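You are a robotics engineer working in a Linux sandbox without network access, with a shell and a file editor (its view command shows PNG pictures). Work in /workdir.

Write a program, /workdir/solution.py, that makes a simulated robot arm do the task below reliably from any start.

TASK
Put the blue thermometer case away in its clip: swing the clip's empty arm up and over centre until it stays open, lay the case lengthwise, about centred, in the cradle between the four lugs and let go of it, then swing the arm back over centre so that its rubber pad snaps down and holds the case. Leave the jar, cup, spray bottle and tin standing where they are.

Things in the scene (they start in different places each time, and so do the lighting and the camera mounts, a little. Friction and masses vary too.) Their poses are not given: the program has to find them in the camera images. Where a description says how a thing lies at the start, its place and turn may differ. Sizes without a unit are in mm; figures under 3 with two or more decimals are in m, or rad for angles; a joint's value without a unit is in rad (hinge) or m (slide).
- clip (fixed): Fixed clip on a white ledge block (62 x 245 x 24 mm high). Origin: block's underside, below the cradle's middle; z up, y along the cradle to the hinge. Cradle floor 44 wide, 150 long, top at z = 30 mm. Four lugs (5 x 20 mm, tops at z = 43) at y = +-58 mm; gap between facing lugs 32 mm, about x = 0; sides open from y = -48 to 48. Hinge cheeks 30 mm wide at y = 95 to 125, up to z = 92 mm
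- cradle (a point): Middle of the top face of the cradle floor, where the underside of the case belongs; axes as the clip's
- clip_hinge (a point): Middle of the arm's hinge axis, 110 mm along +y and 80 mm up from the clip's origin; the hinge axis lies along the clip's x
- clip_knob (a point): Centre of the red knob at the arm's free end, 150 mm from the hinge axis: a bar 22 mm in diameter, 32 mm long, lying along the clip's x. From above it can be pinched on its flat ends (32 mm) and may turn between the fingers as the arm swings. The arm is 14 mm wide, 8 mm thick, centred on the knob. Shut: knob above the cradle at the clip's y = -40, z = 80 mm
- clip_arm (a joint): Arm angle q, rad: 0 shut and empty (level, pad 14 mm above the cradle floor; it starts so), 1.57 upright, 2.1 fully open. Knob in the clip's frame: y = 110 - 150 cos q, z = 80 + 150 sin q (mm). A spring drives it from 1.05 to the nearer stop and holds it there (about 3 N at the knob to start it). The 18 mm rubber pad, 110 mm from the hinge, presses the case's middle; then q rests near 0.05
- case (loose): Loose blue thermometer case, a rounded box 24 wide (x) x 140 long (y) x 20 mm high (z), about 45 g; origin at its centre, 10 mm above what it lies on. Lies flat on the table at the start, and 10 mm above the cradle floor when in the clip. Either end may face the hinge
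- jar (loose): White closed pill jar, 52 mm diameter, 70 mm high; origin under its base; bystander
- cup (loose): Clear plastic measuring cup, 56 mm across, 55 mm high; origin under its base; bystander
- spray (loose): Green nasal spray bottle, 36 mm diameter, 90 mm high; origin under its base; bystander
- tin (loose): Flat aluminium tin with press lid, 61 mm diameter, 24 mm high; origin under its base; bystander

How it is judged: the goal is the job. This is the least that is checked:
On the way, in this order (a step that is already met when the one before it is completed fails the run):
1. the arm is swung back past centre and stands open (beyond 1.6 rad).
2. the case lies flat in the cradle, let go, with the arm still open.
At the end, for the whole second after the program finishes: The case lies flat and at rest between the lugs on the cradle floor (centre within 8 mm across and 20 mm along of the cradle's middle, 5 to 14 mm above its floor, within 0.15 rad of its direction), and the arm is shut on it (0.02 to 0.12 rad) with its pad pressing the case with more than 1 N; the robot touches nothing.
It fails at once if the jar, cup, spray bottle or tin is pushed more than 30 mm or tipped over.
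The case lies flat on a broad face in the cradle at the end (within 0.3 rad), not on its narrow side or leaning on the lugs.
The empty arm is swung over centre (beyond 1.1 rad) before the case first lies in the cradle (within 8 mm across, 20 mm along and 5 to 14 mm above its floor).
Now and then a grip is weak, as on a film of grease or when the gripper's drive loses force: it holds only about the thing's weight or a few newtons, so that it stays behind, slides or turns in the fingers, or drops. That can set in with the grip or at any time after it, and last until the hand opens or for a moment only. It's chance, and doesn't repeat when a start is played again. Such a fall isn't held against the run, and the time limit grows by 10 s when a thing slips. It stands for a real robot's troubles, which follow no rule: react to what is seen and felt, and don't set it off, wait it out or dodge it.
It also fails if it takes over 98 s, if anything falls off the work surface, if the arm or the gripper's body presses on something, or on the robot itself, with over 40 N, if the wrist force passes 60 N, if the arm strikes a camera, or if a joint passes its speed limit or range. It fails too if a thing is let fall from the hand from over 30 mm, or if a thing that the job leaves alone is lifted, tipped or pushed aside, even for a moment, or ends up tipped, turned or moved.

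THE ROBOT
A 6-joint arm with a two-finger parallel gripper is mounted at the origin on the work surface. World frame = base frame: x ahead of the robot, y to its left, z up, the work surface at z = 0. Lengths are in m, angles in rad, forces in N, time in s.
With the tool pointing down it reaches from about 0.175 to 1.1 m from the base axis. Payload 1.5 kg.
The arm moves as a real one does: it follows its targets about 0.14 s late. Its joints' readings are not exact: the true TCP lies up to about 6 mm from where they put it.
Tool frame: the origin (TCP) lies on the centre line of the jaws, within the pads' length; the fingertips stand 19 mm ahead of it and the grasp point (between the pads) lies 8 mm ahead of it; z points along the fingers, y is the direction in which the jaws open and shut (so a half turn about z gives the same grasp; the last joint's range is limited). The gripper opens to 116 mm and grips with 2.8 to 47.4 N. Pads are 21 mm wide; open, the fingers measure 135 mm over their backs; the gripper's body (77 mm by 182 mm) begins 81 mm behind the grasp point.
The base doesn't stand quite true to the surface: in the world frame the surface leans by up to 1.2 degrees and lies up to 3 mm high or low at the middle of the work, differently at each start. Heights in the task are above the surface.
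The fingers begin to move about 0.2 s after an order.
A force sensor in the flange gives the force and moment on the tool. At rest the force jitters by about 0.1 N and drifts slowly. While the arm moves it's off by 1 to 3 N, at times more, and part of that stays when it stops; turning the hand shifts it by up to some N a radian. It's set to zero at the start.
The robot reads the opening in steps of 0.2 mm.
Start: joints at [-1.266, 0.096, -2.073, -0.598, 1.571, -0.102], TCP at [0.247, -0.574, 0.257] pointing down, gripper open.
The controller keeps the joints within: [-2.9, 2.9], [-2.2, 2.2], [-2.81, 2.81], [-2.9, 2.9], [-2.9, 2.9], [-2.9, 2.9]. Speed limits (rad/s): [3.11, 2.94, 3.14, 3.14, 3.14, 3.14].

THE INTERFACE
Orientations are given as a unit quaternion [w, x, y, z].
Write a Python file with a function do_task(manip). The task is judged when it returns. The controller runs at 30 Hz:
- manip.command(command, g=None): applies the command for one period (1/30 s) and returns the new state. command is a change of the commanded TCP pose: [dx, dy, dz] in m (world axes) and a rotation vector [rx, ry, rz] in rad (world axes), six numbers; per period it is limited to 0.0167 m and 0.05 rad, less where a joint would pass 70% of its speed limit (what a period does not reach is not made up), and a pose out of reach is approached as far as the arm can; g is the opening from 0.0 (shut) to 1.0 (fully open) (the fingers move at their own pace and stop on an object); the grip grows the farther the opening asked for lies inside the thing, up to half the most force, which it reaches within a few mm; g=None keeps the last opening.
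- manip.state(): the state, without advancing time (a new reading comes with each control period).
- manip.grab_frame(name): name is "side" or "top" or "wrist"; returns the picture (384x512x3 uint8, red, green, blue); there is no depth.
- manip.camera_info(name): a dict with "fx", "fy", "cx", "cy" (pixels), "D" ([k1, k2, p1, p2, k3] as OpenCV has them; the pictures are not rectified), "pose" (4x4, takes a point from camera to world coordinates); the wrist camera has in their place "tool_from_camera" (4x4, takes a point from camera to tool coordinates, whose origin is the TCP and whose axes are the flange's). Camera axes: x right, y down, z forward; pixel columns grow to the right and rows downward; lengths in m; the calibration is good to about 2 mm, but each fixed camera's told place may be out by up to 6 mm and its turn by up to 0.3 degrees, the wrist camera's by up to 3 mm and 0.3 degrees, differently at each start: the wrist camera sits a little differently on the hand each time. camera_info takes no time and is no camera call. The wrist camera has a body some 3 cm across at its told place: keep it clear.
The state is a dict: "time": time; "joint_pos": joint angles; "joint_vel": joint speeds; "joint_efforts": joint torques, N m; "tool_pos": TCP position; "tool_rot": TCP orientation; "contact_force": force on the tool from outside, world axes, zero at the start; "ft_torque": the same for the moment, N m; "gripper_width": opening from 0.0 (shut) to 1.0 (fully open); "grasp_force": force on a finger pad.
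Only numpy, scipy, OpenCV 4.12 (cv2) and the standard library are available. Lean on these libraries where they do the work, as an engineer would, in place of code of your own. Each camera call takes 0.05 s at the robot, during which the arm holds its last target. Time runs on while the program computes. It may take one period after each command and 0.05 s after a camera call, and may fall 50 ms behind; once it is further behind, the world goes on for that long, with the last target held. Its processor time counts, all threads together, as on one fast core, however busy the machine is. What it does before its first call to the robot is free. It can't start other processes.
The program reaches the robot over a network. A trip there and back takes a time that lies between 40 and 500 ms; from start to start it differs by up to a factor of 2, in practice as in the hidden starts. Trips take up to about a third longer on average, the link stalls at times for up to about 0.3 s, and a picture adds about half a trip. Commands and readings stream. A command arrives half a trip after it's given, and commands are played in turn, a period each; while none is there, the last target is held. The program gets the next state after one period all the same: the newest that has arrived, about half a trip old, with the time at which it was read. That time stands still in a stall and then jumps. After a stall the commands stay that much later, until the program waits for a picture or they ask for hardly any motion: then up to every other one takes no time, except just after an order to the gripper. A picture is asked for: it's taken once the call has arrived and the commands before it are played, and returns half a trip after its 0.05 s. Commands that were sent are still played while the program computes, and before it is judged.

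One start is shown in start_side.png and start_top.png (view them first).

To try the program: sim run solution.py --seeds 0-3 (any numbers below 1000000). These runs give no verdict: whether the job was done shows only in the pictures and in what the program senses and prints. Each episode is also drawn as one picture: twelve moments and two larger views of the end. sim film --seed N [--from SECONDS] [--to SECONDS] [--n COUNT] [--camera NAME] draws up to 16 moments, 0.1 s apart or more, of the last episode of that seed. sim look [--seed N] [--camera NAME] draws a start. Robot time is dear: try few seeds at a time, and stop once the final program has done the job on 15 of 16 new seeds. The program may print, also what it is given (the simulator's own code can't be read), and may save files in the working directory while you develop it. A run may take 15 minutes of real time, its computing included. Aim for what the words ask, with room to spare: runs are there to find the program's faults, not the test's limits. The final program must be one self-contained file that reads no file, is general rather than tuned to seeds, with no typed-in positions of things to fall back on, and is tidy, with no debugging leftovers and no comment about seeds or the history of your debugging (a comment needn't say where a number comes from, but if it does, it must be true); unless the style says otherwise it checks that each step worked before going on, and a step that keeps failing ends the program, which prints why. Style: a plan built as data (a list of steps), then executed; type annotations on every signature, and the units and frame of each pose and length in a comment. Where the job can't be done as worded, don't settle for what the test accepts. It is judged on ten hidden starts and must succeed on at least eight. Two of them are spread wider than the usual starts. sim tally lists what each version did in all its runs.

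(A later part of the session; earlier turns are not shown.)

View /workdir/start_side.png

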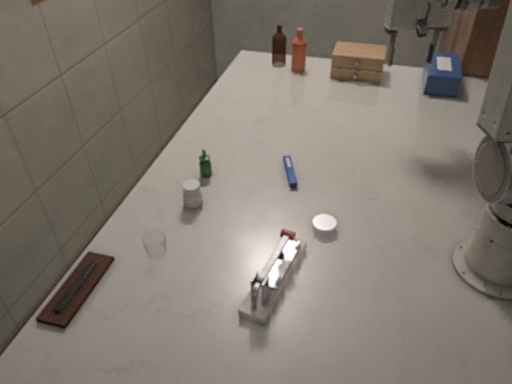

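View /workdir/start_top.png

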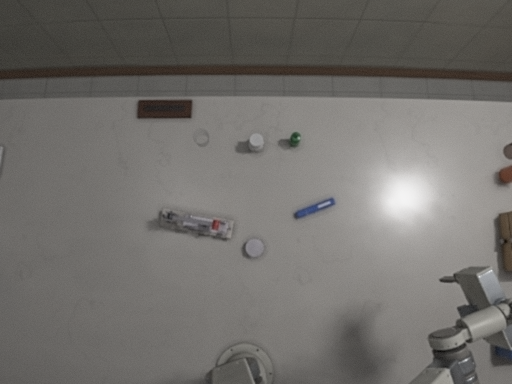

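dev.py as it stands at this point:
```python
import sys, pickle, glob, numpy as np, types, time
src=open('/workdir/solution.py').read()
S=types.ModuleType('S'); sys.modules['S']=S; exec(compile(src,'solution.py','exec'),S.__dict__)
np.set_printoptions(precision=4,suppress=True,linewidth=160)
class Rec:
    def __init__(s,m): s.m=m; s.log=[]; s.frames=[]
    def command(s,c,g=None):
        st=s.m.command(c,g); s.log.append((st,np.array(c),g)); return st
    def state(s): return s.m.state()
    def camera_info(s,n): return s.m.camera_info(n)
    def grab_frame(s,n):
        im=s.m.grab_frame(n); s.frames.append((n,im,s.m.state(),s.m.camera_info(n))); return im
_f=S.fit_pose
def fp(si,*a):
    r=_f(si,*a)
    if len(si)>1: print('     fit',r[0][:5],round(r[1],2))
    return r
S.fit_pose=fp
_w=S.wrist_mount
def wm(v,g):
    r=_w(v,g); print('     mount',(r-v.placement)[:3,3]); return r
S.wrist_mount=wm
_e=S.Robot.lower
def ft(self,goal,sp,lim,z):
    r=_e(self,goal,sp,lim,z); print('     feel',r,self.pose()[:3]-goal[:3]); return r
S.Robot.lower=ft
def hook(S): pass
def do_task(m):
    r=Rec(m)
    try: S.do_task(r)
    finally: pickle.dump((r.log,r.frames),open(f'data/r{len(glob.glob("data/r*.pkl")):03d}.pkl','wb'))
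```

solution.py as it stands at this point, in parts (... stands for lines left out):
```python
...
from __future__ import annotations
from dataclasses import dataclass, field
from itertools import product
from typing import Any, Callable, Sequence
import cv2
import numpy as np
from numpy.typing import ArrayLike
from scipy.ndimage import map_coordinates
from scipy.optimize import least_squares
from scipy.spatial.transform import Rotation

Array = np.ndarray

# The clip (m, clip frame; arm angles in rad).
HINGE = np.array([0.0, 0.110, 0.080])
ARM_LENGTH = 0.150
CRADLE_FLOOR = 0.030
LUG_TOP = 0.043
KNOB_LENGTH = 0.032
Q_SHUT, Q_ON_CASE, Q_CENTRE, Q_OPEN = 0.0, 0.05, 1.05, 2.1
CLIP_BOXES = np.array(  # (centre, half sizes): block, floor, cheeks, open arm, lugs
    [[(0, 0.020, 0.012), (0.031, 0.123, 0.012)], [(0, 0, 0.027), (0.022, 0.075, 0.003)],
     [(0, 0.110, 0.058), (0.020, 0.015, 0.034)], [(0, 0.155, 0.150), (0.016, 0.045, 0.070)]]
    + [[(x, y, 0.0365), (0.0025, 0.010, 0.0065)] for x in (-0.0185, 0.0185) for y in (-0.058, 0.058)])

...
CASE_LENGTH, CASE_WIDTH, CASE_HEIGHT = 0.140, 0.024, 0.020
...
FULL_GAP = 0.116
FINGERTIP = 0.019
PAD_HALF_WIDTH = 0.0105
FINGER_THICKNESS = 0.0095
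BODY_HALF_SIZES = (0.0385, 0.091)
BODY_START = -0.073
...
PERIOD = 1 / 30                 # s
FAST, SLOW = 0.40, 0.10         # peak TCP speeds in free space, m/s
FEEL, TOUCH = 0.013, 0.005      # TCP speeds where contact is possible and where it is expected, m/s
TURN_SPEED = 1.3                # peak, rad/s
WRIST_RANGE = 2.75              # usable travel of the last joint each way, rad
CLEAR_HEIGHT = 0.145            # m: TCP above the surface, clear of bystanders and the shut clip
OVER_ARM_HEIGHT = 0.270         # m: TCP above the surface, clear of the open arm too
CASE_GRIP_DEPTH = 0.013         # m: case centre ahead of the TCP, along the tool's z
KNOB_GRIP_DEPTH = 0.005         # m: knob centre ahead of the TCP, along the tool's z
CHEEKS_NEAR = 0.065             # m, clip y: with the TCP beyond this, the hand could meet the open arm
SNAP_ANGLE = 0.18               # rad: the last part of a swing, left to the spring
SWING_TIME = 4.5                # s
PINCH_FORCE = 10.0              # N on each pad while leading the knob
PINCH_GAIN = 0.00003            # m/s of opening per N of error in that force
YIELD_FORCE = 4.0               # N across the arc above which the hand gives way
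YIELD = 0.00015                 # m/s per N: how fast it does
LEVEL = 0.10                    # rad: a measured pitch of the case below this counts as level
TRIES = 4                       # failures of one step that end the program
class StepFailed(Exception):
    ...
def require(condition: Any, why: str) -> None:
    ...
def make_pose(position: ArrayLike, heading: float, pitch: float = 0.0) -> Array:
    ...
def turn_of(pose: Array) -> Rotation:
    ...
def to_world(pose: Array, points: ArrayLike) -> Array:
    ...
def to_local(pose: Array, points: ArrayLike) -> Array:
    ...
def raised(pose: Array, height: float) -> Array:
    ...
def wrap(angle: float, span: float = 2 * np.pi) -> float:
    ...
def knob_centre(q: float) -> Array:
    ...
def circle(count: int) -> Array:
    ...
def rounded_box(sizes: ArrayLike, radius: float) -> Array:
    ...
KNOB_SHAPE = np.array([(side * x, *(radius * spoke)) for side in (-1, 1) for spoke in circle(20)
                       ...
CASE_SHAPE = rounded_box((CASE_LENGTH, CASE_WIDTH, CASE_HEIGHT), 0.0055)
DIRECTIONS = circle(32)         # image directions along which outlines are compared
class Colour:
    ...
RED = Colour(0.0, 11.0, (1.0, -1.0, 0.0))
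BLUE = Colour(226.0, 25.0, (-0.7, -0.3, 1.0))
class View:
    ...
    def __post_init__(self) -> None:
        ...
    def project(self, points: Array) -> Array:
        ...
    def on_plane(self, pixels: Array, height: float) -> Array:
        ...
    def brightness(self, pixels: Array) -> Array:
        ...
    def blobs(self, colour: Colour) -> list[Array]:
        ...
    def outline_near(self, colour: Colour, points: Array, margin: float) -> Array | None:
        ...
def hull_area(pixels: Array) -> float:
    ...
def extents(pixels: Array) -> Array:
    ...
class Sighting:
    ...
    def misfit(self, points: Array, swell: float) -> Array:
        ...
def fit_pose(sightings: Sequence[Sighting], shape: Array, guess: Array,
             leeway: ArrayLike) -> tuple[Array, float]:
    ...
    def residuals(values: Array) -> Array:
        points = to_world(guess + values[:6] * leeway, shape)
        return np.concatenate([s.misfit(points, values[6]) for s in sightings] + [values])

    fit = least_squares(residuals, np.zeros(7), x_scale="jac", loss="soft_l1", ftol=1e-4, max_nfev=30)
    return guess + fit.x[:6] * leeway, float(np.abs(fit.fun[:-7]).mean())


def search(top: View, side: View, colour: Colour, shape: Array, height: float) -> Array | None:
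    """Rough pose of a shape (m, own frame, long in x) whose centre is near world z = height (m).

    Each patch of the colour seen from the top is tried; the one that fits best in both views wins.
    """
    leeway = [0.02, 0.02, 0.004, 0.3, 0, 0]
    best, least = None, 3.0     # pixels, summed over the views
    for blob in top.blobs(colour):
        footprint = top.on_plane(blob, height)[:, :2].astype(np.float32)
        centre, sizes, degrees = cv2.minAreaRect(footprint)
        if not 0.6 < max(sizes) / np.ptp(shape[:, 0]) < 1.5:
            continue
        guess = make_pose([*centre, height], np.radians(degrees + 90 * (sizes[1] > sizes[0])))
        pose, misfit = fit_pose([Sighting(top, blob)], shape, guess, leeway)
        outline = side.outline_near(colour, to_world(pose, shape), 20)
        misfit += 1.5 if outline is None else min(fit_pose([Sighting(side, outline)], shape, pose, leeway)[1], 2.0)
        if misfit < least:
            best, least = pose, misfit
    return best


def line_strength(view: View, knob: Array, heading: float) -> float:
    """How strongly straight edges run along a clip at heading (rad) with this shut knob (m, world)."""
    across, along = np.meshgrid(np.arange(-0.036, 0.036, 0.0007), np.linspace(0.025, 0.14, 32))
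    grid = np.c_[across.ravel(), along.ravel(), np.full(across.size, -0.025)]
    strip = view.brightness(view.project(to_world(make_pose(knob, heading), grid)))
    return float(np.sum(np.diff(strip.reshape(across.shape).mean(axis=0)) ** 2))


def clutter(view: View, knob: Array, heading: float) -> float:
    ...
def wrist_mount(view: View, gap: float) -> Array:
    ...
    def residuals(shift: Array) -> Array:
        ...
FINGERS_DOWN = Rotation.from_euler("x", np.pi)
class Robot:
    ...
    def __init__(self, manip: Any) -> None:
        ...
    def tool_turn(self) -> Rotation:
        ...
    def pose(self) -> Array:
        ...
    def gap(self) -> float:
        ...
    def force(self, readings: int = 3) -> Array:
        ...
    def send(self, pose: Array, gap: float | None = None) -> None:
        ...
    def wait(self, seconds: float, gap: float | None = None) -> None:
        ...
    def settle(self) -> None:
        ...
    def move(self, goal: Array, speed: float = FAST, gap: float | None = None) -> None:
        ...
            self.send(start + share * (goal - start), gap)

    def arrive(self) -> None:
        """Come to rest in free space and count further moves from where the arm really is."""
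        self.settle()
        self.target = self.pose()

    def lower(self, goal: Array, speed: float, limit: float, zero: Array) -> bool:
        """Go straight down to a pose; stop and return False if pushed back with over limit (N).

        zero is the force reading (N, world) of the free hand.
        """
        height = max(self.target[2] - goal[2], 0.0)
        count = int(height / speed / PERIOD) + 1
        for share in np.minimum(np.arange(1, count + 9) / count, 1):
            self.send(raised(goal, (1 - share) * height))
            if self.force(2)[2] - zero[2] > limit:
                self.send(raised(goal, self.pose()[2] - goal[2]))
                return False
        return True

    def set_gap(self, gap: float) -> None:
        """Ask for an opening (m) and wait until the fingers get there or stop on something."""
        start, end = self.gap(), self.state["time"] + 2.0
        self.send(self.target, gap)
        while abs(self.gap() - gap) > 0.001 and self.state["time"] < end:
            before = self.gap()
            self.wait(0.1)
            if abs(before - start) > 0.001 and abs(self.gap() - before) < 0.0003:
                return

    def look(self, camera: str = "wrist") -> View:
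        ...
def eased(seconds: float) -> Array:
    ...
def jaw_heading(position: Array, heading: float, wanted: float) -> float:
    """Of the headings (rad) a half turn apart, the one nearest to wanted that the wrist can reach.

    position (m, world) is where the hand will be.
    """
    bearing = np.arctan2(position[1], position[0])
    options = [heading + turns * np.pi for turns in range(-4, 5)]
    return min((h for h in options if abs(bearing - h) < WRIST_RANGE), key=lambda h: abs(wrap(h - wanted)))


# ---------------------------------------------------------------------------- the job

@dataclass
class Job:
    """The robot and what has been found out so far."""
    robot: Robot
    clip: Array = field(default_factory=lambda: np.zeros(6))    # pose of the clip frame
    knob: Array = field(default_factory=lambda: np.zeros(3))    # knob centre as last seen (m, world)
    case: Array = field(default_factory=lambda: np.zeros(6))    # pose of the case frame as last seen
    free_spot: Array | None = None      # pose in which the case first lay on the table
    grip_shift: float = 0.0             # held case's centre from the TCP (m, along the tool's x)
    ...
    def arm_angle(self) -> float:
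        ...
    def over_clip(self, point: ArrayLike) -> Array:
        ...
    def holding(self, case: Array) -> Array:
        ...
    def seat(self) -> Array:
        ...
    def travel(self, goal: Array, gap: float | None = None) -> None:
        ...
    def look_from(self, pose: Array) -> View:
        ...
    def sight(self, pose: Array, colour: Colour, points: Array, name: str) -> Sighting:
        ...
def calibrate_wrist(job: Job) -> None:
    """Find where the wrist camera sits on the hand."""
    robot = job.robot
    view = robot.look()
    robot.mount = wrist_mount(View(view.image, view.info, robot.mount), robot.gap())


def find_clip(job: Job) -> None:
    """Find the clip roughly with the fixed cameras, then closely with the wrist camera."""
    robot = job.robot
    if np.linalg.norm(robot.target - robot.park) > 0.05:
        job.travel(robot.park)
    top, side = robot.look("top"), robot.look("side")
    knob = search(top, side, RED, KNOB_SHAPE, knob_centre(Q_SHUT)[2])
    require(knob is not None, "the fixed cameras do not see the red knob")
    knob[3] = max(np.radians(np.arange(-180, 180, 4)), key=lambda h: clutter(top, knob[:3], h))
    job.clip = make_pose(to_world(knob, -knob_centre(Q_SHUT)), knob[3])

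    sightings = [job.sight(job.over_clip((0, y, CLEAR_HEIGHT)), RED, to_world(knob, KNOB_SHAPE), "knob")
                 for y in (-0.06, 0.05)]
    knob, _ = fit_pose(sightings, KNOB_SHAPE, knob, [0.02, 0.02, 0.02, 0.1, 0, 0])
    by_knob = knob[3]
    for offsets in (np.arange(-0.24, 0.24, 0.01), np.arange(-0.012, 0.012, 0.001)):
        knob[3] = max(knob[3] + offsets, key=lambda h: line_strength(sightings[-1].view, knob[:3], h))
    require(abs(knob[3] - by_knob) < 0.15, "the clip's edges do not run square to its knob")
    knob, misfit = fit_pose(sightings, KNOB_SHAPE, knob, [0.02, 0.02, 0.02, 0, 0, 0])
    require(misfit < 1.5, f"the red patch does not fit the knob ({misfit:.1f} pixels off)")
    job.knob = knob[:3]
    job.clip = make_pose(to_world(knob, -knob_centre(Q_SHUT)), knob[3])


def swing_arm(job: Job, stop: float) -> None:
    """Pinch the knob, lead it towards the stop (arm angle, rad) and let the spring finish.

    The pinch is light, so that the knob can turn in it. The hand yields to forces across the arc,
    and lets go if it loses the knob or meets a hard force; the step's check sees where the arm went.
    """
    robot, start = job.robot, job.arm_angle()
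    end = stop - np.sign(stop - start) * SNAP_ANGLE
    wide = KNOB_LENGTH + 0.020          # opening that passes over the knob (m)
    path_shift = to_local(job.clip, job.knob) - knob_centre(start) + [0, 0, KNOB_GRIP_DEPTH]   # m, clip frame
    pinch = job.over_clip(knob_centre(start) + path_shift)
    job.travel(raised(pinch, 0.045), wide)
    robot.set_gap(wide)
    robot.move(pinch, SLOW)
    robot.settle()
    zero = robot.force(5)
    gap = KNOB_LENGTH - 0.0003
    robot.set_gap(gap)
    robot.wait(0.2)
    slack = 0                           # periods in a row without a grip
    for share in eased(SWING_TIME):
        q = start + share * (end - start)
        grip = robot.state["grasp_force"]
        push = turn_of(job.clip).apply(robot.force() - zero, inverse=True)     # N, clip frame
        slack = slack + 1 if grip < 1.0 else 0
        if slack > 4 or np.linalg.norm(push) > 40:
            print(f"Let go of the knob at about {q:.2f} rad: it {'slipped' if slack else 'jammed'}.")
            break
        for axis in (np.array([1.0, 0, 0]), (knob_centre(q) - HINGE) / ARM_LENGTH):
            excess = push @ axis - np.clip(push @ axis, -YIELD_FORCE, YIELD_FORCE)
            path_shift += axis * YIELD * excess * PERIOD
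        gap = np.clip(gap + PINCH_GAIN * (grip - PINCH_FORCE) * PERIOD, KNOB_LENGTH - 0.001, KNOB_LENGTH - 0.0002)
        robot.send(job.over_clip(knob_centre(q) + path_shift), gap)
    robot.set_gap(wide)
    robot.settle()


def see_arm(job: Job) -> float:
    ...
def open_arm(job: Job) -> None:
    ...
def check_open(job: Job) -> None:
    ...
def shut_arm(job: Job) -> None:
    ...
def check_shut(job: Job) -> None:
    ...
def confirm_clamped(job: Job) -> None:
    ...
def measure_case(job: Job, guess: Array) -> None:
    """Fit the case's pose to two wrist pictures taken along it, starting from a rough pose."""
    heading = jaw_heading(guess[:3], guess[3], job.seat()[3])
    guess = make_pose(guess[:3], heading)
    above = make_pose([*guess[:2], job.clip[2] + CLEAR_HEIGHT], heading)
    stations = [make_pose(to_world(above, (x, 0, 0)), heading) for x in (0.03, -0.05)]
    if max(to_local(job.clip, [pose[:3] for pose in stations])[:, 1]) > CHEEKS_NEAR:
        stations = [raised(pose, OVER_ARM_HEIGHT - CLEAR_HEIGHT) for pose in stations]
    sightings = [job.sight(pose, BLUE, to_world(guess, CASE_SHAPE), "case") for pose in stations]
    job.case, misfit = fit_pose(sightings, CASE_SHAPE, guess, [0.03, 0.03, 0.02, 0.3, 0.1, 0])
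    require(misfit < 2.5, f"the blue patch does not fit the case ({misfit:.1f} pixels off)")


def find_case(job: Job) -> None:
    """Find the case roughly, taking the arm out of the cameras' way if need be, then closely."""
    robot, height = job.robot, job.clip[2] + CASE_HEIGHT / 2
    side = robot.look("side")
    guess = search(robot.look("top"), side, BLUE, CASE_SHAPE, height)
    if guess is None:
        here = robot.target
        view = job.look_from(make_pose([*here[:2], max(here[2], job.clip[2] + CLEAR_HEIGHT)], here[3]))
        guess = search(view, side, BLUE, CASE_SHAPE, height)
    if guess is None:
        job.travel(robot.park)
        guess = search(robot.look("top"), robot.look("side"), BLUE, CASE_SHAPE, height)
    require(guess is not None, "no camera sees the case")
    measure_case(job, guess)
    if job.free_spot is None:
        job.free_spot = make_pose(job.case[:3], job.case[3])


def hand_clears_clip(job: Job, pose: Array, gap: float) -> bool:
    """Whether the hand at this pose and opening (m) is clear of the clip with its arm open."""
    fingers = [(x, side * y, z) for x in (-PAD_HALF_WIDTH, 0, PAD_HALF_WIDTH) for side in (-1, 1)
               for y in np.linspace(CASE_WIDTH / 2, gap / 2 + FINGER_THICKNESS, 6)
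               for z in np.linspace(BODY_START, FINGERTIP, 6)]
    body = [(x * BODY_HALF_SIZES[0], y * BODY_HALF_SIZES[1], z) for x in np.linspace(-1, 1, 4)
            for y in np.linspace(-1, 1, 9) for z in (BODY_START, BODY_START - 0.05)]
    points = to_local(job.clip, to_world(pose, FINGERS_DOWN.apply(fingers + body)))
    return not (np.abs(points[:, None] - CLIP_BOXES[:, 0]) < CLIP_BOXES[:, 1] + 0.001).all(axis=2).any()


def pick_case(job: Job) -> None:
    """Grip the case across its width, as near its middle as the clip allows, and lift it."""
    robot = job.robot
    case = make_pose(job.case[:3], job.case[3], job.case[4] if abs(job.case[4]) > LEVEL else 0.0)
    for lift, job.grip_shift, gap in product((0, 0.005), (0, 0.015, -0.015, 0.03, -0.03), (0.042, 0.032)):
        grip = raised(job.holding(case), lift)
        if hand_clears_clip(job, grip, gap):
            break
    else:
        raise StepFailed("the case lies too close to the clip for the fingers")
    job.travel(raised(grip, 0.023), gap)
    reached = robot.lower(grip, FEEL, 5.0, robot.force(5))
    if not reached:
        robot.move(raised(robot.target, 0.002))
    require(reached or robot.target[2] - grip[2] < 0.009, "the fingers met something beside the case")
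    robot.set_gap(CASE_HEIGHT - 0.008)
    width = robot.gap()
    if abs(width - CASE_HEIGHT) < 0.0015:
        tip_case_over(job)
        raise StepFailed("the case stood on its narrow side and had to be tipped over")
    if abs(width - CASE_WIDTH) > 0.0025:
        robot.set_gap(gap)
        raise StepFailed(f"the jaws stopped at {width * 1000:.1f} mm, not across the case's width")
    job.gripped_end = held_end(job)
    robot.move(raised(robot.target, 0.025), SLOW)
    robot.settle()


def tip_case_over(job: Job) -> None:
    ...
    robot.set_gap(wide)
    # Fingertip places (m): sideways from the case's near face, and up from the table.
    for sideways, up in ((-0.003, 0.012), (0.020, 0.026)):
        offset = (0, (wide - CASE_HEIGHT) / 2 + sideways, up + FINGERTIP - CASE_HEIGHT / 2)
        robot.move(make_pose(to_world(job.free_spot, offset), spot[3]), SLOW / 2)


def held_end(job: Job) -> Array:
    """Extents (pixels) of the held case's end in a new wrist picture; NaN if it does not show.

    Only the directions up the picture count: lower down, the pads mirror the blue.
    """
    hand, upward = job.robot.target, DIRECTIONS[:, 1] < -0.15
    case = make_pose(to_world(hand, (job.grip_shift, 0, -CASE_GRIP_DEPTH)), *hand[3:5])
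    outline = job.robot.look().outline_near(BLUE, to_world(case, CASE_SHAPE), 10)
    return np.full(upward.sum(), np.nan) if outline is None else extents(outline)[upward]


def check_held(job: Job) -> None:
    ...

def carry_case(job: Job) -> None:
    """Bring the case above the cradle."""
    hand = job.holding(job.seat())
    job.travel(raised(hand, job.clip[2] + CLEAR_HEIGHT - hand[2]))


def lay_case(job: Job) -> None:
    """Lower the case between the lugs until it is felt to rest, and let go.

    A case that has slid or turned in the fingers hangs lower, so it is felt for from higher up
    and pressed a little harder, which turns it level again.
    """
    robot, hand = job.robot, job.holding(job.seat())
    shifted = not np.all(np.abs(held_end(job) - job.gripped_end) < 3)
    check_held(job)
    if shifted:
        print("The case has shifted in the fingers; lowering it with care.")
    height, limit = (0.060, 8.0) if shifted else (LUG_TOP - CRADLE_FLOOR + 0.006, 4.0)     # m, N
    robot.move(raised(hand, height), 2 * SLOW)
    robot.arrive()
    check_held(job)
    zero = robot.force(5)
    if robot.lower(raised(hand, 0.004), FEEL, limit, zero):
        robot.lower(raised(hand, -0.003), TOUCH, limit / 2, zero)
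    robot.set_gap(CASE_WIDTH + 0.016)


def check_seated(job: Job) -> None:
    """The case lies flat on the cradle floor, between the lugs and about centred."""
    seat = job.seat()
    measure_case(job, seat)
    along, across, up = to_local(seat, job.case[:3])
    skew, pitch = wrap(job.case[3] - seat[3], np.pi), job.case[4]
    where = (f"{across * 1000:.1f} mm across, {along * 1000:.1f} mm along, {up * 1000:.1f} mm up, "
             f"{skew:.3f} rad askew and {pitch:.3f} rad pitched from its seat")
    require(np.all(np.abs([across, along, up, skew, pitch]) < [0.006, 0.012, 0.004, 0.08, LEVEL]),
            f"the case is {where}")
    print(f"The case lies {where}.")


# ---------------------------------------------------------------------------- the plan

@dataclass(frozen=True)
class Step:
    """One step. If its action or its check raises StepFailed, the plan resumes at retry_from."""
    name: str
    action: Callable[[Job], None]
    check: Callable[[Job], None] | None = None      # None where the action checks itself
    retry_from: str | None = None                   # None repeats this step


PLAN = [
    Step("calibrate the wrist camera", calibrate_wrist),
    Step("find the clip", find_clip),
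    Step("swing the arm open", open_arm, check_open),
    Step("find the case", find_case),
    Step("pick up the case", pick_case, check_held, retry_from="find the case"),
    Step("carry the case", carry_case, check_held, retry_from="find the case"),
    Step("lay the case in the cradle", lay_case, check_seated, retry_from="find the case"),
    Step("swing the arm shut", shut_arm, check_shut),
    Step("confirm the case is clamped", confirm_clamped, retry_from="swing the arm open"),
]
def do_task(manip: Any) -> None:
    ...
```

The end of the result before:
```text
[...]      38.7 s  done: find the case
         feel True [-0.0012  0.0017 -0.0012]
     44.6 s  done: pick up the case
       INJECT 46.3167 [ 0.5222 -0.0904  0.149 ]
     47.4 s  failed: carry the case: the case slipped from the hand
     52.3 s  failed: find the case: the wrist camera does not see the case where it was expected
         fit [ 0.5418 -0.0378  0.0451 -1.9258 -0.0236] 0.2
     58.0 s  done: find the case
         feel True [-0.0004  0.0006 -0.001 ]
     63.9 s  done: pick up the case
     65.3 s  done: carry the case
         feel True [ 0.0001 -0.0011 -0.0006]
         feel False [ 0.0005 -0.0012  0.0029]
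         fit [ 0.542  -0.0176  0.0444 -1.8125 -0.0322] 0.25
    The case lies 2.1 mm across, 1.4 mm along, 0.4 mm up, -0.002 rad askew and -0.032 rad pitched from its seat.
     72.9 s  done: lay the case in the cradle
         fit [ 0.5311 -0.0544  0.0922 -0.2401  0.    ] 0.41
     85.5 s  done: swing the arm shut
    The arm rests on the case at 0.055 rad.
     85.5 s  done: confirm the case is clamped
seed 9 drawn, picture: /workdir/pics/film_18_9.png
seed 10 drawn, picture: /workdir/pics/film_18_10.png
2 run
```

```bash
cd /workdir; ls data; python3 - <<'E'
import pickle,glob,numpy as np
import solution as S
np.set_printoptions(precision=4,suppress=True,linewidth=170)
for f in sorted(glob.glob('data/r*.pkl'))[9:]:
    log,fr=pickle.load(open(f,'rb')); print(f,log[-1][0]['time'])
    if log[-1][0]['time']<46:
        for s,c,g in log[-62:]: print(round(s['time'],3),s['tool_pos'],s['contact_force'].round(1),round(s['gripper_width']*116,1),round(s['grasp_force'],1),c[:3]*1e3,g)
    T=[x for x in fr if x[0]=='top'];Sd=[x for x in fr if x[0]=='side']
    for a,b in zip(T[1:],Sd[1:]):
        t,s=[S.View(x[1],x[3],x[3]['pose']) for x in(a,b)]
        print('  ',a[2]['time'],S.search(t,s,S.BLUE,S.CASE_SHAPE,.012))
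E
```

```bash
cd /workdir; sim film --seed 9 --from 45.5 --to 49.5 --n 12 --camera wrist
```

```text
p0_5600.pkl
p1_6339.pkl
r000.pkl
r001.pkl
r002.pkl
r003.pkl
r004.pkl
r005.pkl
r006.pkl
r007.pkl
r008.pkl
r009.pkl
r010.pkl
r011.pkl
r012.pkl
x005.pkl
data/r009.pkl 44.1583
42.125 [0.4944 0.135  0.0627] [ 0.4 -1.1 -0.4] 23.9 9.0 [0. 0. 0.] None
42.158 [0.4944 0.1349 0.0623] [ 0.3 -1.4 -0.4] 23.9 9.0 [0. 0. 0.] None
42.192 [0.4944 0.1349 0.0619] [ 0.3 -1.5 -0.1] 23.9 9.0 [0. 0. 0.] None
42.233 [0.4943 0.1349 0.0616] [ 0.3 -1.6 -0.5] 23.9 9.0 [0. 0. 0.] None
42.267 [0.4943 0.1349 0.0614] [ 0.1 -1.3 -0.5] 23.9 9.0 [0. 0. 0.] None
42.3 [0.4943 0.1349 0.0613] [ 0.2 -1.2 -0.4] 23.9 9.0 [ 0.      0.     -0.1628] None
42.325 [0.4943 0.1349 0.0613] [ 0.3 -1.4 -0.6] 23.9 9.0 [ 0.      0.     -0.1628] None
42.367 [0.4944 0.1349 0.0614] [-0.2 -1.6 -0.2] 23.9 9.0 [ 0.      0.     -0.1628] None
42.4 [0.4944 0.1347 0.0614] [-0.1 -1.4 -0.4] 23.9 9.0 [ 0.      0.     -0.1628] None
42.425 [0.4945 0.1346 0.0614] [-0.2 -1.3 -0.3] 23.9 9.0 [ 0.      0.     -0.1628] None
42.458 [0.4946 0.1345 0.0614] [-0.1 -1.4 -0.3] 23.9 9.0 [ 0.      0.     -0.1628] None
42.5 [0.4947 0.1344 0.0615] [ 0.  -1.4 -0.5] 23.9 9.0 [ 0.      0.     -0.1628] None
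42.533 [0.4947 0.1343 0.0614] [ 0.  -1.4 -0.4] 23.9 9.0 [ 0.      0.     -0.1628] None
42.567 [0.4947 0.1343 0.0613] [ 0.2 -1.2 -0.2] 23.9 9.0 [ 0.      0.     -0.1628] None
42.583 [0.4946 0.1342 0.0612] [ 0.5 -1.4 -0.5] 23.9 9.0 [ 0.      0.     -0.1628] None
42.633 [0.4943 0.1342 0.0607] [ 0.4 -1.4 -0.3] 23.9 9.0 [ 0.      0.     -0.1628] None
42.658 [0.4941 0.1341 0.0604] [ 0.3 -1.4 -0.7] 23.9 9.0 [ 0.      0.     -0.1628] None
42.7 [0.494  0.1341 0.0601] [ 0.5 -1.3 -0.4] 23.9 9.0 [ 0.      0.     -0.1628] None
42.717 [0.494  0.1341 0.06  ] [ 0.1 -1.4 -0.5] 23.9 9.0 [ 0.      0.     -0.1628] None
42.767 [0.4939 0.1341 0.0597] [-0.2 -1.2  0.1] 23.9 9.0 [ 0.      0.     -0.1628] None
42.792 [0.494  0.1341 0.0596] [-0.1 -1.1  1.1] 23.9 9.0 [ 0.      0.     -0.1628] None
42.825 [0.494  0.1341 0.0595] [-0.2 -1.4  1.1] 23.9 9.0 [ 0.      0.     -0.1628] None
42.867 [0.494  0.1341 0.0593] [-0.3 -1.5  1.1] 23.9 9.0 [ 0.      0.     -0.1628] None
42.883 [0.494  0.1341 0.0592] [-0.2 -1.7  1. ] 23.9 9.0 [ 0.      0.     -0.1628] None
42.925 [0.494  0.1341 0.059 ] [-0.2 -1.4  0.7] 23.9 9.0 [ 0.      0.     -0.1628] None
42.967 [0.494  0.1341 0.0588] [ 0.3 -1.6  0.7] 23.9 9.0 [ 0.      0.     -0.1628] None
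42.992 [0.494  0.1341 0.0587] [ 0.1 -1.4  0.9] 23.9 9.0 [ 0.      0.     -0.1628] None
43.025 [0.494  0.1341 0.0586] [-0.2 -1.4  1.1] 23.9 9.0 [ 0.      0.     -0.1628] None
43.05 [0.494  0.1341 0.0584] [ 0.2 -1.3  1.1] 23.9 9.0 [ 0.      0.     -0.1628] None
43.092 [0.494  0.1341 0.0582] [ 0.3 -1.3  1. ] 23.9 9.0 [ 0.      0.     -0.1628] None
43.117 [0.494  0.1341 0.0581] [ 0.2 -1.4  1.2] 23.9 9.0 [ 0.      0.     -0.1628] None
43.167 [0.494  0.1341 0.0578] [ 0.5 -1.5  0.9] 23.9 9.0 [ 0.      0.     -0.1628] None
43.2 [0.494  0.1341 0.0577] [ 0.4 -1.2  0.9] 23.9 9.0 [ 0.      0.     -0.1628] None
43.233 [0.494  0.1341 0.0575] [ 0.3 -1.1  0.8] 23.9 9.0 [ 0.      0.     -0.1628] None
43.258 [0.494  0.1341 0.0573] [ 0.5 -1.3  0.8] 23.9 9.0 [ 0.      0.     -0.1628] None
43.3 [0.494  0.1341 0.0571] [ 0.5 -1.3  0.9] 23.9 9.0 [ 0.      0.     -0.1628] None
43.333 [0.4939 0.1341 0.057 ] [ 0.  -1.5  0.7] 23.9 9.0 [ 0.      0.     -0.1628] None
43.358 [0.4939 0.1341 0.0568] [ 0.3 -1.1  0.9] 23.9 9.0 [ 0.      0.     -0.1628] None
43.358 [0.4939 0.1341 0.0568] [ 0.3 -1.1  0.9] 23.9 9.0 [ 0.      0.     -0.1628] None
43.358 [0.4939 0.1341 0.0568] [ 0.3 -1.1  0.9] 23.9 9.0 [ 0.      0.     -0.1628] None
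43.358 [0.4939 0.1341 0.0568] [ 0.3 -1.1  0.9] 23.9 9.0 [ 0.      0.     -0.1628] None
43.358 [0.4939 0.1341 0.0568] [ 0.3 -1.1  0.9] 23.9 9.0 [ 0.      0.     -0.1628] None
43.358 [0.4939 0.1341 0.0568] [ 0.3 -1.1  0.9] 23.9 9.0 [ 0.      0.     -0.1628] None
43.358 [0.4939 0.1341 0.0568] [ 0.3 -1.1  0.9] 23.9 9.0 [ 0.      0.     -0.1628] None
43.6 [0.4944 0.1342 0.0564] [-0.7 -1.3  6. ] 23.9 9.2 [ 0.      0.     -0.1628] None
43.625 [0.4944 0.1342 0.0564] [-0.7 -1.5  6.1] 23.9 9.1 [0.     0.     0.9565] None
43.667 [0.4944 0.1342 0.0564] [-0.8 -1.3  5.8] 23.9 9.0 [0. 0. 0.] 0.3448275862068965
43.7 [0.4944 0.1342 0.0564] [-0.4 -1.3  5.9] 23.9 9.0 [0. 0. 0.] None
43.733 [0.4945 0.1342 0.0564] [-0.5 -1.4  6.3] 23.9 9.1 [0. 0. 0.] None
43.767 [0.4945 0.1342 0.0564] [-0.7 -1.   6.7] 23.9 9.3 [0. 0. 0.] None
43.8 [0.4946 0.1342 0.0564] [-0.7 -1.2  7.7] 23.9 9.4 [0. 0. 0.] None
43.833 [0.4947 0.1342 0.0564] [-0.8 -1.5  8.2] 23.9 9.6 [0. 0. 0.] None
43.858 [0.4948 0.1342 0.0564] [-0.4 -1.6  9. ] 23.9 9.6 [0. 0. 0.] None
43.9 [0.495  0.1342 0.0563] [-0.5 -1.6  9.8] 23.9 9.8 [0. 0. 0.] None
43.933 [0.4951 0.1343 0.0563] [-0.9 -1.8 11.1] 23.9 9.9 [0. 0. 0.] None
43.967 [0.4952 0.1343 0.0563] [-0.6 -1.6 11.3] 23.9 9.8 [0. 0. 0.] None
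44.0 [0.4952 0.1343 0.0563] [-0.6 -1.5 11. ] 23.9 9.2 [0. 0. 0.] None
44.033 [0.4952 0.1343 0.0563] [-0.6 -1.3 10.9] 23.9 9.2 [0. 0. 0.] None
44.058 [0.4952 0.1343 0.0563] [-0.6 -1.6 11.1] 23.9 9.1 [0. 0. 0.] None
44.1 [0.4952 0.1343 0.0563] [-0.6 -1.3 11.1] 23.9 9.1 [0. 0. 0.] None
44.133 [0.4952 0.1343 0.0563] [-0.2 -1.7 10.9] 23.9 9.1 [0. 0. 0.] None
44.158 [0.4951 0.1343 0.0563] [-6.6 -1.3 15.3] 24.4 8.0 [0. 0. 0.] None
   26.1667 [ 0.481  -0.2734  0.0117  1.9274  0.      0.    ]
data/r010.pkl 60.8333
   17.8917 [ 0.4939 -0.3481  0.012   0.1586  0.      0.    ]
   26.725 None
data/r011.pkl 85.2667
   17.475 [ 0.4507 -0.3586  0.012   2.6664  0.      0.    ]
   28.6417 [ 0.096  -0.8572  0.0108  3.1055  0.      0.    ]
   33.6 [ 0.4516 -0.3602  0.0119  2.6668  0.      0.    ]
   47.8083 [ 0.096  -0.8573  0.0108  3.1053  0.      0.    ]
   52.6583 [ 0.5386 -0.0342  0.0123  1.2204  0.      0.    ]
data/r012.pkl 93.6
   16.475 [ 0.5137 -0.1781  0.012   1.9503  0.      0.    ]
   28.5667 [ 0.0927 -0.8874  0.0109  3.2227  0.      0.    ]
   33.125 [ 0.5746 -0.0825  0.0121  1.7332  0.      0.    ]
   49.2667 [ 0.0932 -0.8875  0.0109  3.2224  0.      0.    ]
   53.925 [ 0.5271 -0.1735  0.0121  1.9489  0.      0.    ]
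   69.525 [ 0.0934 -0.8873  0.0109  3.2292  0.      0.    ]
   74.225 [ 0.5285 -0.1748  0.0121  1.9495  0.      0.    ]
   89.3833 [ 0.0927 -0.8874  0.0109  3.2328  0.      0.    ]
```

```text
picture: /workdir/pics/part_0_9.png
```

View /workdir/pics/part_0_9.png

```bash
cd /workdir; python3 - <<'E'
import pickle,glob,numpy as np
import solution as S
np.set_printoptions(precision=2,suppress=True,linewidth=170)
for f in sorted(glob.glob('data/r*.pkl')):
    log,fr=pickle.load(open(f,'rb'))
    g=[round(s['grasp_force'],1) for s,_,_ in log if 19<s['gripper_width']*116<24.5 and s['grasp_force']>0]
    print(f,g[3::25])
    T=[x for x in fr if x[0]=='top'];Sd=[x for x in fr if x[0]=='side']
    for a,b in zip(T,Sd):
        top,side=[S.View(x[1],x[3],x[3]['pose']) for x in(a,b)]
        o=[]
        for col,sh,h in ((S.BLUE,S.CASE_SHAPE,.01),(S.RED,S.KNOB_SHAPE,.08))[:2 if a is T[0] else 1]:
          for blob in top.blobs(col):
            c,sz,d=S.cv2.minAreaRect(top.on_plane(blob,h)[:,:2].astype(np.float32))
            if not .6<max(sz)/np.ptp(sh[:,0])<1.5: continue
            gs=S.make_pose([*c,h],np.radians(d+90*(sz[1]>sz[0]))); L=[.02,.02,.004,.3,0,0]
            p,m=S.fit_pose([S.Sighting(top,blob)],sh,gs,L); ol=side.outline_near(col,S.to_world(p,sh),20)
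            o.append((p[:2],(np.array(sz)*1e3).round(),round(m,2),None if ol is None else round(S.fit_pose([S.Sighting(side,ol)],sh,p,L)[1],2)))
        print('    ',o)
E
```

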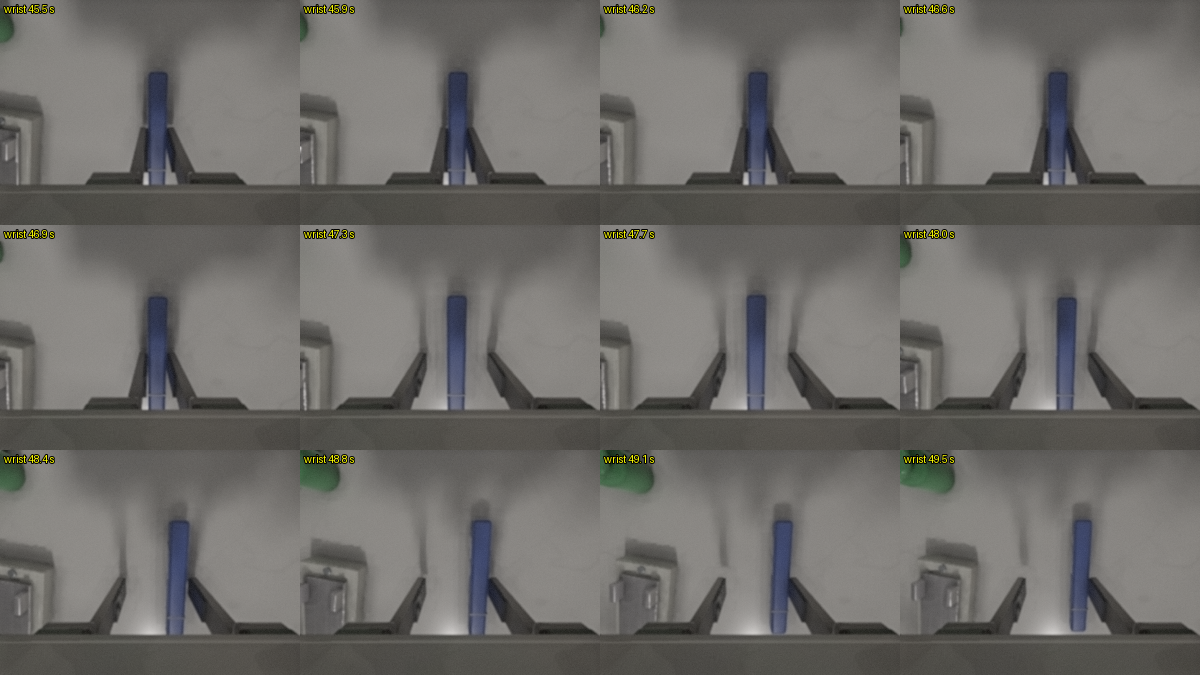

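```text
data/r000.pkl [23.7, 23.7, 23.7, 23.7, 23.7, 23.7, 23.7, 23.7]
     [(array([ 0.46, -0.13]), array([ 34., 148.]), 0.18, 0.2), (array([0.61, 0.02]), array([26., 37.]), 0.19, 0.15)]
     [(array([ 0.46, -0.13]), array([ 34., 147.]), 0.19, 0.25), (array([ 0.1 , -0.85]), array([ 38., 122.]), 0.87, 0.89)]
data/r001.pkl [23.6, 23.6, 23.6, 23.6, 23.6, 23.6, 23.6, 23.6, 23.6]
     [(array([ 0.42, -0.35]), array([ 33., 146.]), 0.22, 0.32), (array([ 0.05, -0.91]), array([112.,  55.]), 2.06, 0.78), (array([ 0.62, -0.1 ]), array([39., 27.]), 0.18, 0.15)]
     [(array([ 0.42, -0.34]), array([ 32., 114.]), 1.15, 0.29), (array([ 0.1, -0.9]), array([114., 134.]), 3.14, 0.93)]
data/r002.pkl [23.7, 23.7, 23.7, 23.7, 23.7, 23.7, 23.7, 23.7, 23.7]
     [(array([ 0.56, -0.15]), array([ 33., 147.]), 0.21, 0.32), (array([ 0.06, -0.92]), array([ 56., 103.]), 1.94, 0.87), (array([0.53, 0.11]), array([28., 38.]), 0.23, 0.19)]
     [(array([ 0.56, -0.15]), array([ 34., 147.]), 0.2, 0.31), (array([ 0.09, -0.9 ]), array([103., 136.]), 2.54, 0.95)]
data/r003.pkl [23.7, 23.6, 23.6, 23.6, 23.6, 23.6, 23.6, 23.6, 23.6, 23.7]
     [(array([ 0.48, -0.34]), array([ 33., 149.]), 0.19, 0.21), (array([ 0.04, -0.9 ]), array([122.,  42.]), 1.38, 0.98), (array([0.63, 0.09]), array([40., 27.]), 0.18, 0.21)]
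     [(array([ 0.48, -0.34]), array([ 33., 149.]), 0.18, 0.24), (array([ 0.09, -0.9 ]), array([129., 135.]), 3.45, 0.94)]
data/r004.pkl [23.7, 9.3, 9.3, 9.3, 9.3, 9.3, 9.3, 9.3, 9.3, 9.3, 9.3, 9.3, 9.3, 9.4]
     [(array([ 0.53, -0.3 ]), array([ 36., 149.]), 0.18, 0.26), (array([ 0.05, -0.9 ]), array([95., 52.]), 2.69, 0.83), (array([ 0.56, -0.06]), array([27., 41.]), 0.23, 0.19)]
     [(array([ 0.53, -0.3 ]), array([ 36., 147.]), 0.17, 0.24), (array([ 0.09, -0.89]), array([ 97., 134.]), 2.52, 0.95)]
data/r005.pkl [23.7, 23.7, 23.7, 23.7, 23.7, 23.7, 23.7, 23.7, 23.7, 23.7]
     [(array([ 0.49, -0.37]), array([147.,  36.]), 0.2, 0.17), (array([ 0.08, -0.89]), array([114., 114.]), 2.77, 0.85), (array([ 0.56, -0.03]), array([28., 40.]), 0.2, 0.16)]
     [(array([ 0.49, -0.37]), array([147.,  36.]), 0.2, 0.14), (array([ 0.09, -0.89]), array([121., 132.]), 3.39, 0.93)]
data/r006.pkl [23.7, 23.7, 23.7, 23.7, 23.7, 23.7, 23.7, 23.7, 23.7]
     [(array([ 0.53, -0.25]), array([146.,  33.]), 0.24, 0.18), (array([ 0.55, -0.  ]), array([27., 40.]), 0.2, 0.19)]
     [(array([ 0.53, -0.25]), array([147.,  34.]), 0.18, 0.29), (array([ 0.1, -0.9]), array([101., 137.]), 2.44, 0.96)]
data/r007.pkl [23.7, 23.7, 23.7, 23.7, 23.7, 23.7, 23.7, 23.7, 23.7]
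     [(array([ 0.48, -0.34]), array([ 33., 149.]), 0.19, 0.21), (array([ 0.04, -0.9 ]), array([122.,  42.]), 1.38, 0.98), (array([0.63, 0.09]), array([40., 27.]), 0.18, 0.21)]
     [(array([ 0.48, -0.34]), array([ 33., 149.]), 0.2, 0.24), (array([ 0.09, -0.9 ]), array([129., 135.]), 3.46, 0.93)]
data/r008.pkl [23.6, 23.6, 23.6, 23.6, 23.6, 23.6, 23.6, 23.6, 23.6, 23.7]
     [(array([ 0.42, -0.35]), array([ 33., 146.]), 0.22, 0.32), (array([ 0.05, -0.91]), array([112.,  55.]), 2.06, 0.78), (array([ 0.62, -0.1 ]), array([39., 27.]), 0.18, 0.15)]
     [(array([ 0.42, -0.35]), array([ 33., 146.]), 0.21, 0.29), (array([ 0.1, -0.9]), array([114., 134.]), 3.13, 0.93)]
     [(array([ 0.1, -0.9]), array([115., 134.]), 3.13, 1.15)]
data/r009.pkl [23.6, 9.0, 9.0, 9.0, 9.0, 9.0, 9.0, 9.0, 9.0, 9.0]
     [(array([ 0.48, -0.27]), array([ 34., 147.]), 0.2, 0.28), (array([0.48, 0.09]), array([26., 37.]), 0.23, 0.18)]
     [(array([ 0.48, -0.27]), array([ 34., 147.]), 0.21, 0.29), (array([ 0.1 , -0.87]), array([ 67., 133.]), 1.58, 0.9)]
data/r010.pkl [23.7, 11.7, 11.7, 11.7, 11.7, 11.7, 11.7, 11.7, 11.7, 11.7]
     [(array([ 0.49, -0.35]), array([148.,  34.]), 0.21, 0.36), (array([ 0.07, -0.93]), array([107., 119.]), 2.95, 1.0), (array([0.45, 0.02]), array([37., 25.]), 0.24, 0.31)]
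     [(array([ 0.49, -0.35]), array([147.,  34.]), 0.2, None), (array([ 0.09, -0.92]), array([114., 139.]), 2.85, None)]
     [(array([ 0.09, -0.92]), array([114., 142.]), 2.79, 0.75)]
data/r011.pkl [23.7, 5.2, 23.7, 23.7, 23.7, 23.7, 23.7, 23.7, 23.7, 23.7, 23.7, 23.7, 23.7]
     [(array([ 0.45, -0.36]), array([ 33., 148.]), 0.16, 0.15), (array([ 0.52, -0.05]), array([27., 39.]), 0.22, 0.21)]
     [(array([ 0.45, -0.36]), array([ 33., 148.]), 0.18, 0.13), (array([ 0.1 , -0.86]), array([ 43., 125.]), 0.89, 0.96)]
     [(array([ 0.1 , -0.86]), array([ 43., 125.]), 0.88, 1.15)]
     [(array([ 0.45, -0.36]), array([ 32., 146.]), 0.2, 0.14), (array([ 0.1 , -0.86]), array([ 43., 118.]), 1.26, 0.96)]
     [(array([ 0.53, -0.06]), array([86., 35.]), 2.36, 0.38), (array([ 0.1 , -0.86]), array([ 43., 125.]), 0.89, 1.27)]
     [(array([ 0.54, -0.03]), array([152.,  37.]), 0.21, 0.36), (array([ 0.1 , -0.86]), array([ 43., 118.]), 1.23, 0.97)]
data/r012.pkl [23.7, 23.7, 23.7, 0.7, 23.7, 23.7, 23.7, 23.7, 23.7, 23.7, 23.7, 23.7, 23.8, 23.7, 23.7, 23.7, 23.7]
     [(array([ 0.51, -0.18]), array([ 33., 148.]), 0.19, 0.28), (array([ 0.67, -0.09]), array([39., 26.]), 0.18, 0.24)]
     [(array([ 0.51, -0.18]), array([ 33., 148.]), 0.19, 0.26), (array([ 0.09, -0.89]), array([ 82., 138.]), 1.87, 0.89)]
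     [(array([ 0.09, -0.89]), array([ 82., 136.]), 1.96, 0.91)]
     [(array([ 0.57, -0.08]), array([ 28., 144.]), 0.23, 0.35), (array([ 0.09, -0.89]), array([ 83., 136.]), 1.94, 0.92)]
     [(array([ 0.09, -0.89]), array([ 82., 136.]), 1.93, 0.91)]
     [(array([ 0.53, -0.17]), array([ 27., 145.]), 0.25, 0.29), (array([ 0.09, -0.89]), array([ 82., 136.]), 1.94, 0.91)]
     [(array([ 0.09, -0.89]), array([ 82., 136.]), 1.94, 0.93)]
     [(array([ 0.53, -0.17]), array([ 27., 145.]), 0.24, 0.32), (array([ 0.09, -0.89]), array([ 82., 136.]), 1.94, 0.91)]
     [(array([ 0.09, -0.89]), array([ 82., 136.]), 1.94, 0.91)]
```

```bash
cd /workdir; python3 - <<'E'
s=open('solution.py').read()
def rep(a,b,n=1):
    global s
    assert s.count(a)==n,(a,s.count(a)); s=s.replace(a,b)
def block(a,b,new):
    global s
    i=s.index(a); j=s.index(b,i); s=s[:i]+new+s[j:]
block("def search(","def line_strength",'''def candidates(view: View, colour: Colour, shape: Array, height: float, tolerance: float) -> list[Array]:
    """Rough poses, best first, of the patches that a view from above shows as a given shape.

    The shape (m, own frame) is long in x and has its centre near world z = height (m).
    tolerance is the largest mean misfit (pixels).
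    """
    fits = []
    for blob in view.blobs(colour):
        centre, sizes, degrees = cv2.minAreaRect(view.on_plane(blob, height)[:, :2].astype(np.float32))
        if 0.7 < max(sizes) / np.ptp(shape[:, 0]) < 1.5:
            guess = make_pose([*centre, height], np.radians(degrees + 90 * (sizes[1] > sizes[0])))
            fits.append(fit_pose([Sighting(view, blob)], shape, guess, [0.02, 0.02, 0.004, 0.3, 0, 0]))
    return [pose for pose, misfit in sorted(fits, key=lambda fit: fit[1]) if misfit < tolerance]


def spot(top: View, side: View, colour: Colour, shape: Array, height: float, name: str) -> Array:
    """Rough pose of a thing (see candidates) from the top view; the side view picks among look-alikes."""
    def side_misfit(pose: Array) -> float:
        outline = side.outline_near(colour, to_world(pose, shape), 20)
        if outline is None:
            return 0.6
        return fit_pose([Sighting(side, outline)], shape, pose, [0.02, 0.02, 0.004, 0.3, 0, 0])[1]

    poses = candidates(top, colour, shape, height, 0.8)
    require(poses, f"the top camera does not see the {name}")
    return min(poses, key=side_misfit)


''')
block("    def lower(","    def set_gap(",'''    def lower(self, goal: Array, limit: float, expected: float = 0.0) -> float:
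        """From rest, feel straight down to a pose; return how far above it (m) the hand stopped.

        It stops when pushed back with over limit (N). Contact is expected in the last stretch (m),
        which is done slower. It ends unloaded, as fingers that move while pressed on something jam.
        """
        zero, height, seen = self.force(5)[2], self.target[2] - goal[2], -1.0
        while height > 0 and self.force(2)[2] - zero < limit:
            if self.state["time"] > seen:       # no advance while the link stalls
                height = max(height - (FEEL if height > expected else TOUCH) * PERIOD, 0.0)
            seen = self.state["time"]
            self.send(raised(goal, height))
        if height == 0:
            self.settle()
        for _ in range(4):
            if self.force(2)[2] - zero < 1.5:
                break
            height = max(height, self.pose()[2] - goal[2]) + 0.001
            self.move(raised(goal, height))
            self.wait(0.45)
        return height

''')
rep("    free_spot: Array | None = None      # pose in which the case first lay on the table\n","    case_touched: bool = False          # whether the hand has been at the case since then\n")
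block("def find_clip","    sightings = [job.sight(job.over_clip((0, y, CLEAR_HEIGHT))",'''def survey(job: Job) -> None:
    """Find the clip and the case roughly with the fixed cameras, the arm being out of their way."""
    robot = job.robot
    if np.linalg.norm(robot.target - robot.park) > 0.05:
        job.travel(robot.park)
    top, side = robot.look("top"), robot.look("side")
    job.knob = spot(top, side, RED, KNOB_SHAPE, knob_centre(Q_SHUT)[2], "red knob")[:3]
    heading = max(np.radians(np.arange(-180, 180, 4)), key=lambda h: clutter(top, job.knob, h))
    job.clip = make_pose(to_world(make_pose(job.knob, heading), -knob_centre(Q_SHUT)), heading)
    job.case = spot(top, side, BLUE, CASE_SHAPE, CASE_HEIGHT / 2, "blue case")


def measure_clip(job: Job) -> None:
    """Fit the clip's place to the knob in two wrist pictures, and its heading to its long edges."""
    knob = make_pose(job.knob, job.clip[3])
''')
block("def find_case","def hand_clears_clip",'''def search_case(job: Job) -> Array:
    """Rough pose of the case after it has left the hand, somewhere about where it was or the clip."""
    robot = job.robot
    risen = make_pose([*robot.target[:2], max(robot.target[2], job.clip[2] + CLEAR_HEIGHT)], robot.target[3])

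    def from_top_unhidden() -> View:
        job.travel(robot.park)
        return robot.look("top")

    for look, tolerance in ((lambda: robot.look("top"), 0.6), (lambda: job.look_from(risen), 2.0),
                            (from_top_unhidden, 1.5)):
        for pose in candidates(look(), BLUE, CASE_SHAPE, job.clip[2] + CASE_HEIGHT / 2, tolerance):
            if min(np.linalg.norm(pose[:2] - known[:2]) for known in (job.case, job.clip)) < STRAY:
                return pose
    raise StepFailed("no camera sees the case")


def find_case(job: Job) -> None:
    """Measure the case's pose, searching for it first if it may have moved."""
    lost, job.case_touched = job.case_touched, True     # stays so if the measurement fails
    measure_case(job, search_case(job) if lost else job.case)


''')
rep('''    job.case, misfit = fit_pose(sightings, CASE_SHAPE, guess, [0.03, 0.03, 0.02, 0.3, 0.1, 0])
    require(misfit < 2.5, f"the blue patch does not fit the case ({misfit:.1f} pixels off)")
''','''    pose, misfit = fit_pose(sightings, CASE_SHAPE, guess, [0.03, 0.03, 0.02, 0.3, 0.1, 0])
    require(misfit < 2.0, f"the blue patch does not fit the case ({misfit:.1f} pixels off)")
    job.case, job.case_unsure = pose, False
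''')
rep('''    lost, job.case_touched = job.case_touched, True     # stays so if the measurement fails
    measure_case(job, search_case(job) if lost else job.case)''','''    guess = search_case(job) if job.case_unsure else job.case
    job.case_unsure = True              # until the measurement has worked
    measure_case(job, guess)''')
rep("    case_touched: bool = False          # whether the hand has been at the case since then","    case_unsure: bool = False           # whether the case may be elsewhere by now")
block("    job.travel(raised(grip, 0.023), gap)","def held_end",'''    job.travel(raised(grip, 0.023), gap)
    job.case_unsure = True
    require(robot.lower(grip, 3.0) < 0.009, "the fingers met something beside the case")
    robot.set_gap(CASE_HEIGHT - 0.008)
    width = robot.gap()
    if not CASE_HEIGHT - 0.002 < width < CASE_WIDTH + 0.002:
        robot.set_gap(gap)
        raise StepFailed(f"the jaws stopped at {width * 1000:.1f} mm, not across the case")
    job.gripped_end = held_end(job)
    robot.move(raised(robot.target, 0.025), SLOW)
    robot.settle()


''')
rep("def lay_case(",'''def on_edge(job: Job) -> bool:
    """Whether the jaws span the case's height, so that its narrow side is down."""
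    return job.robot.gap() < (CASE_WIDTH + CASE_HEIGHT) / 2


def turn_flat(job: Job) -> None:
    """Roll a case that is held on edge into the cradle, off the lugs of one side, and grip it anew."""
    if not on_edge(job):
        return
    print("The case is on its narrow side; rolling it over.")
    perch = job.holding(job.over_clip((LUG_INSIDE - 0.004, 0, LUG_TOP + CASE_WIDTH / 2)))
    job.robot.move(raised(perch, 0.012), 2 * SLOW)
    job.robot.arrive()
    job.robot.lower(raised(perch, -0.002), 2.0, 0.006)
    job.robot.set_gap(0.064)
    job.case = job.seat()
    pick_case(job)


def check_flat(job: Job) -> None:
    """The case is held with a broad face down."""
    check_held(job)
    require(not on_edge(job), "the case is still on its narrow side")


def lay_case(''')
rep('''(LUG_TOP - CRADLE_FLOOR + 0.006, 4.0)''','''(LUG_TOP - CRADLE_FLOOR + 0.006, 2.0)''')
block("    zero = robot.force(5)\n    if robot.lower","    robot.set_gap(CASE_WIDTH + 0.016)","    robot.lower(raised(hand, -0.002), limit, 0.006)\n")
rep("LUG_TOP = 0.043\n","LUG_TOP, LUG_INSIDE = 0.043, 0.016\n")
rep("TRIES = 4  ","STRAY = 0.30                    # m: how far from its last place or the clip a lost case is looked for\nTRIES = 4  ")
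rep('''    Step("find the clip", find_clip),''','''    Step("survey the table", survey),
    Step("measure the clip", measure_clip, retry_from="survey the table"),''')
rep('''    Step("lay the case in''','''    Step("see that the case is flat", turn_flat, check_flat, retry_from="find the case"),
    Step("lay the case in''')
open('solution.py','w').write(s)
d=open('dev.py').read()
d=d.replace("goal,sp,lim,z","goal,*a")
open('dev.py','w').write(d)
E
grep -n "def check_flat" -B3 -A8 solution.py
```

```text
747-    pick_case(job)
748-
749-
750:def check_flat(job: Job) -> None:
751-    """The case is held with a broad face down."""
752-    check_held(job)
753-    require(not on_edge(job), "the case is still on its narrow side")
754-
755-
756-def lay_case(job: Job) -> None:
757-    """Lower the case between the lugs until it is felt to rest, and let go.
758-
```

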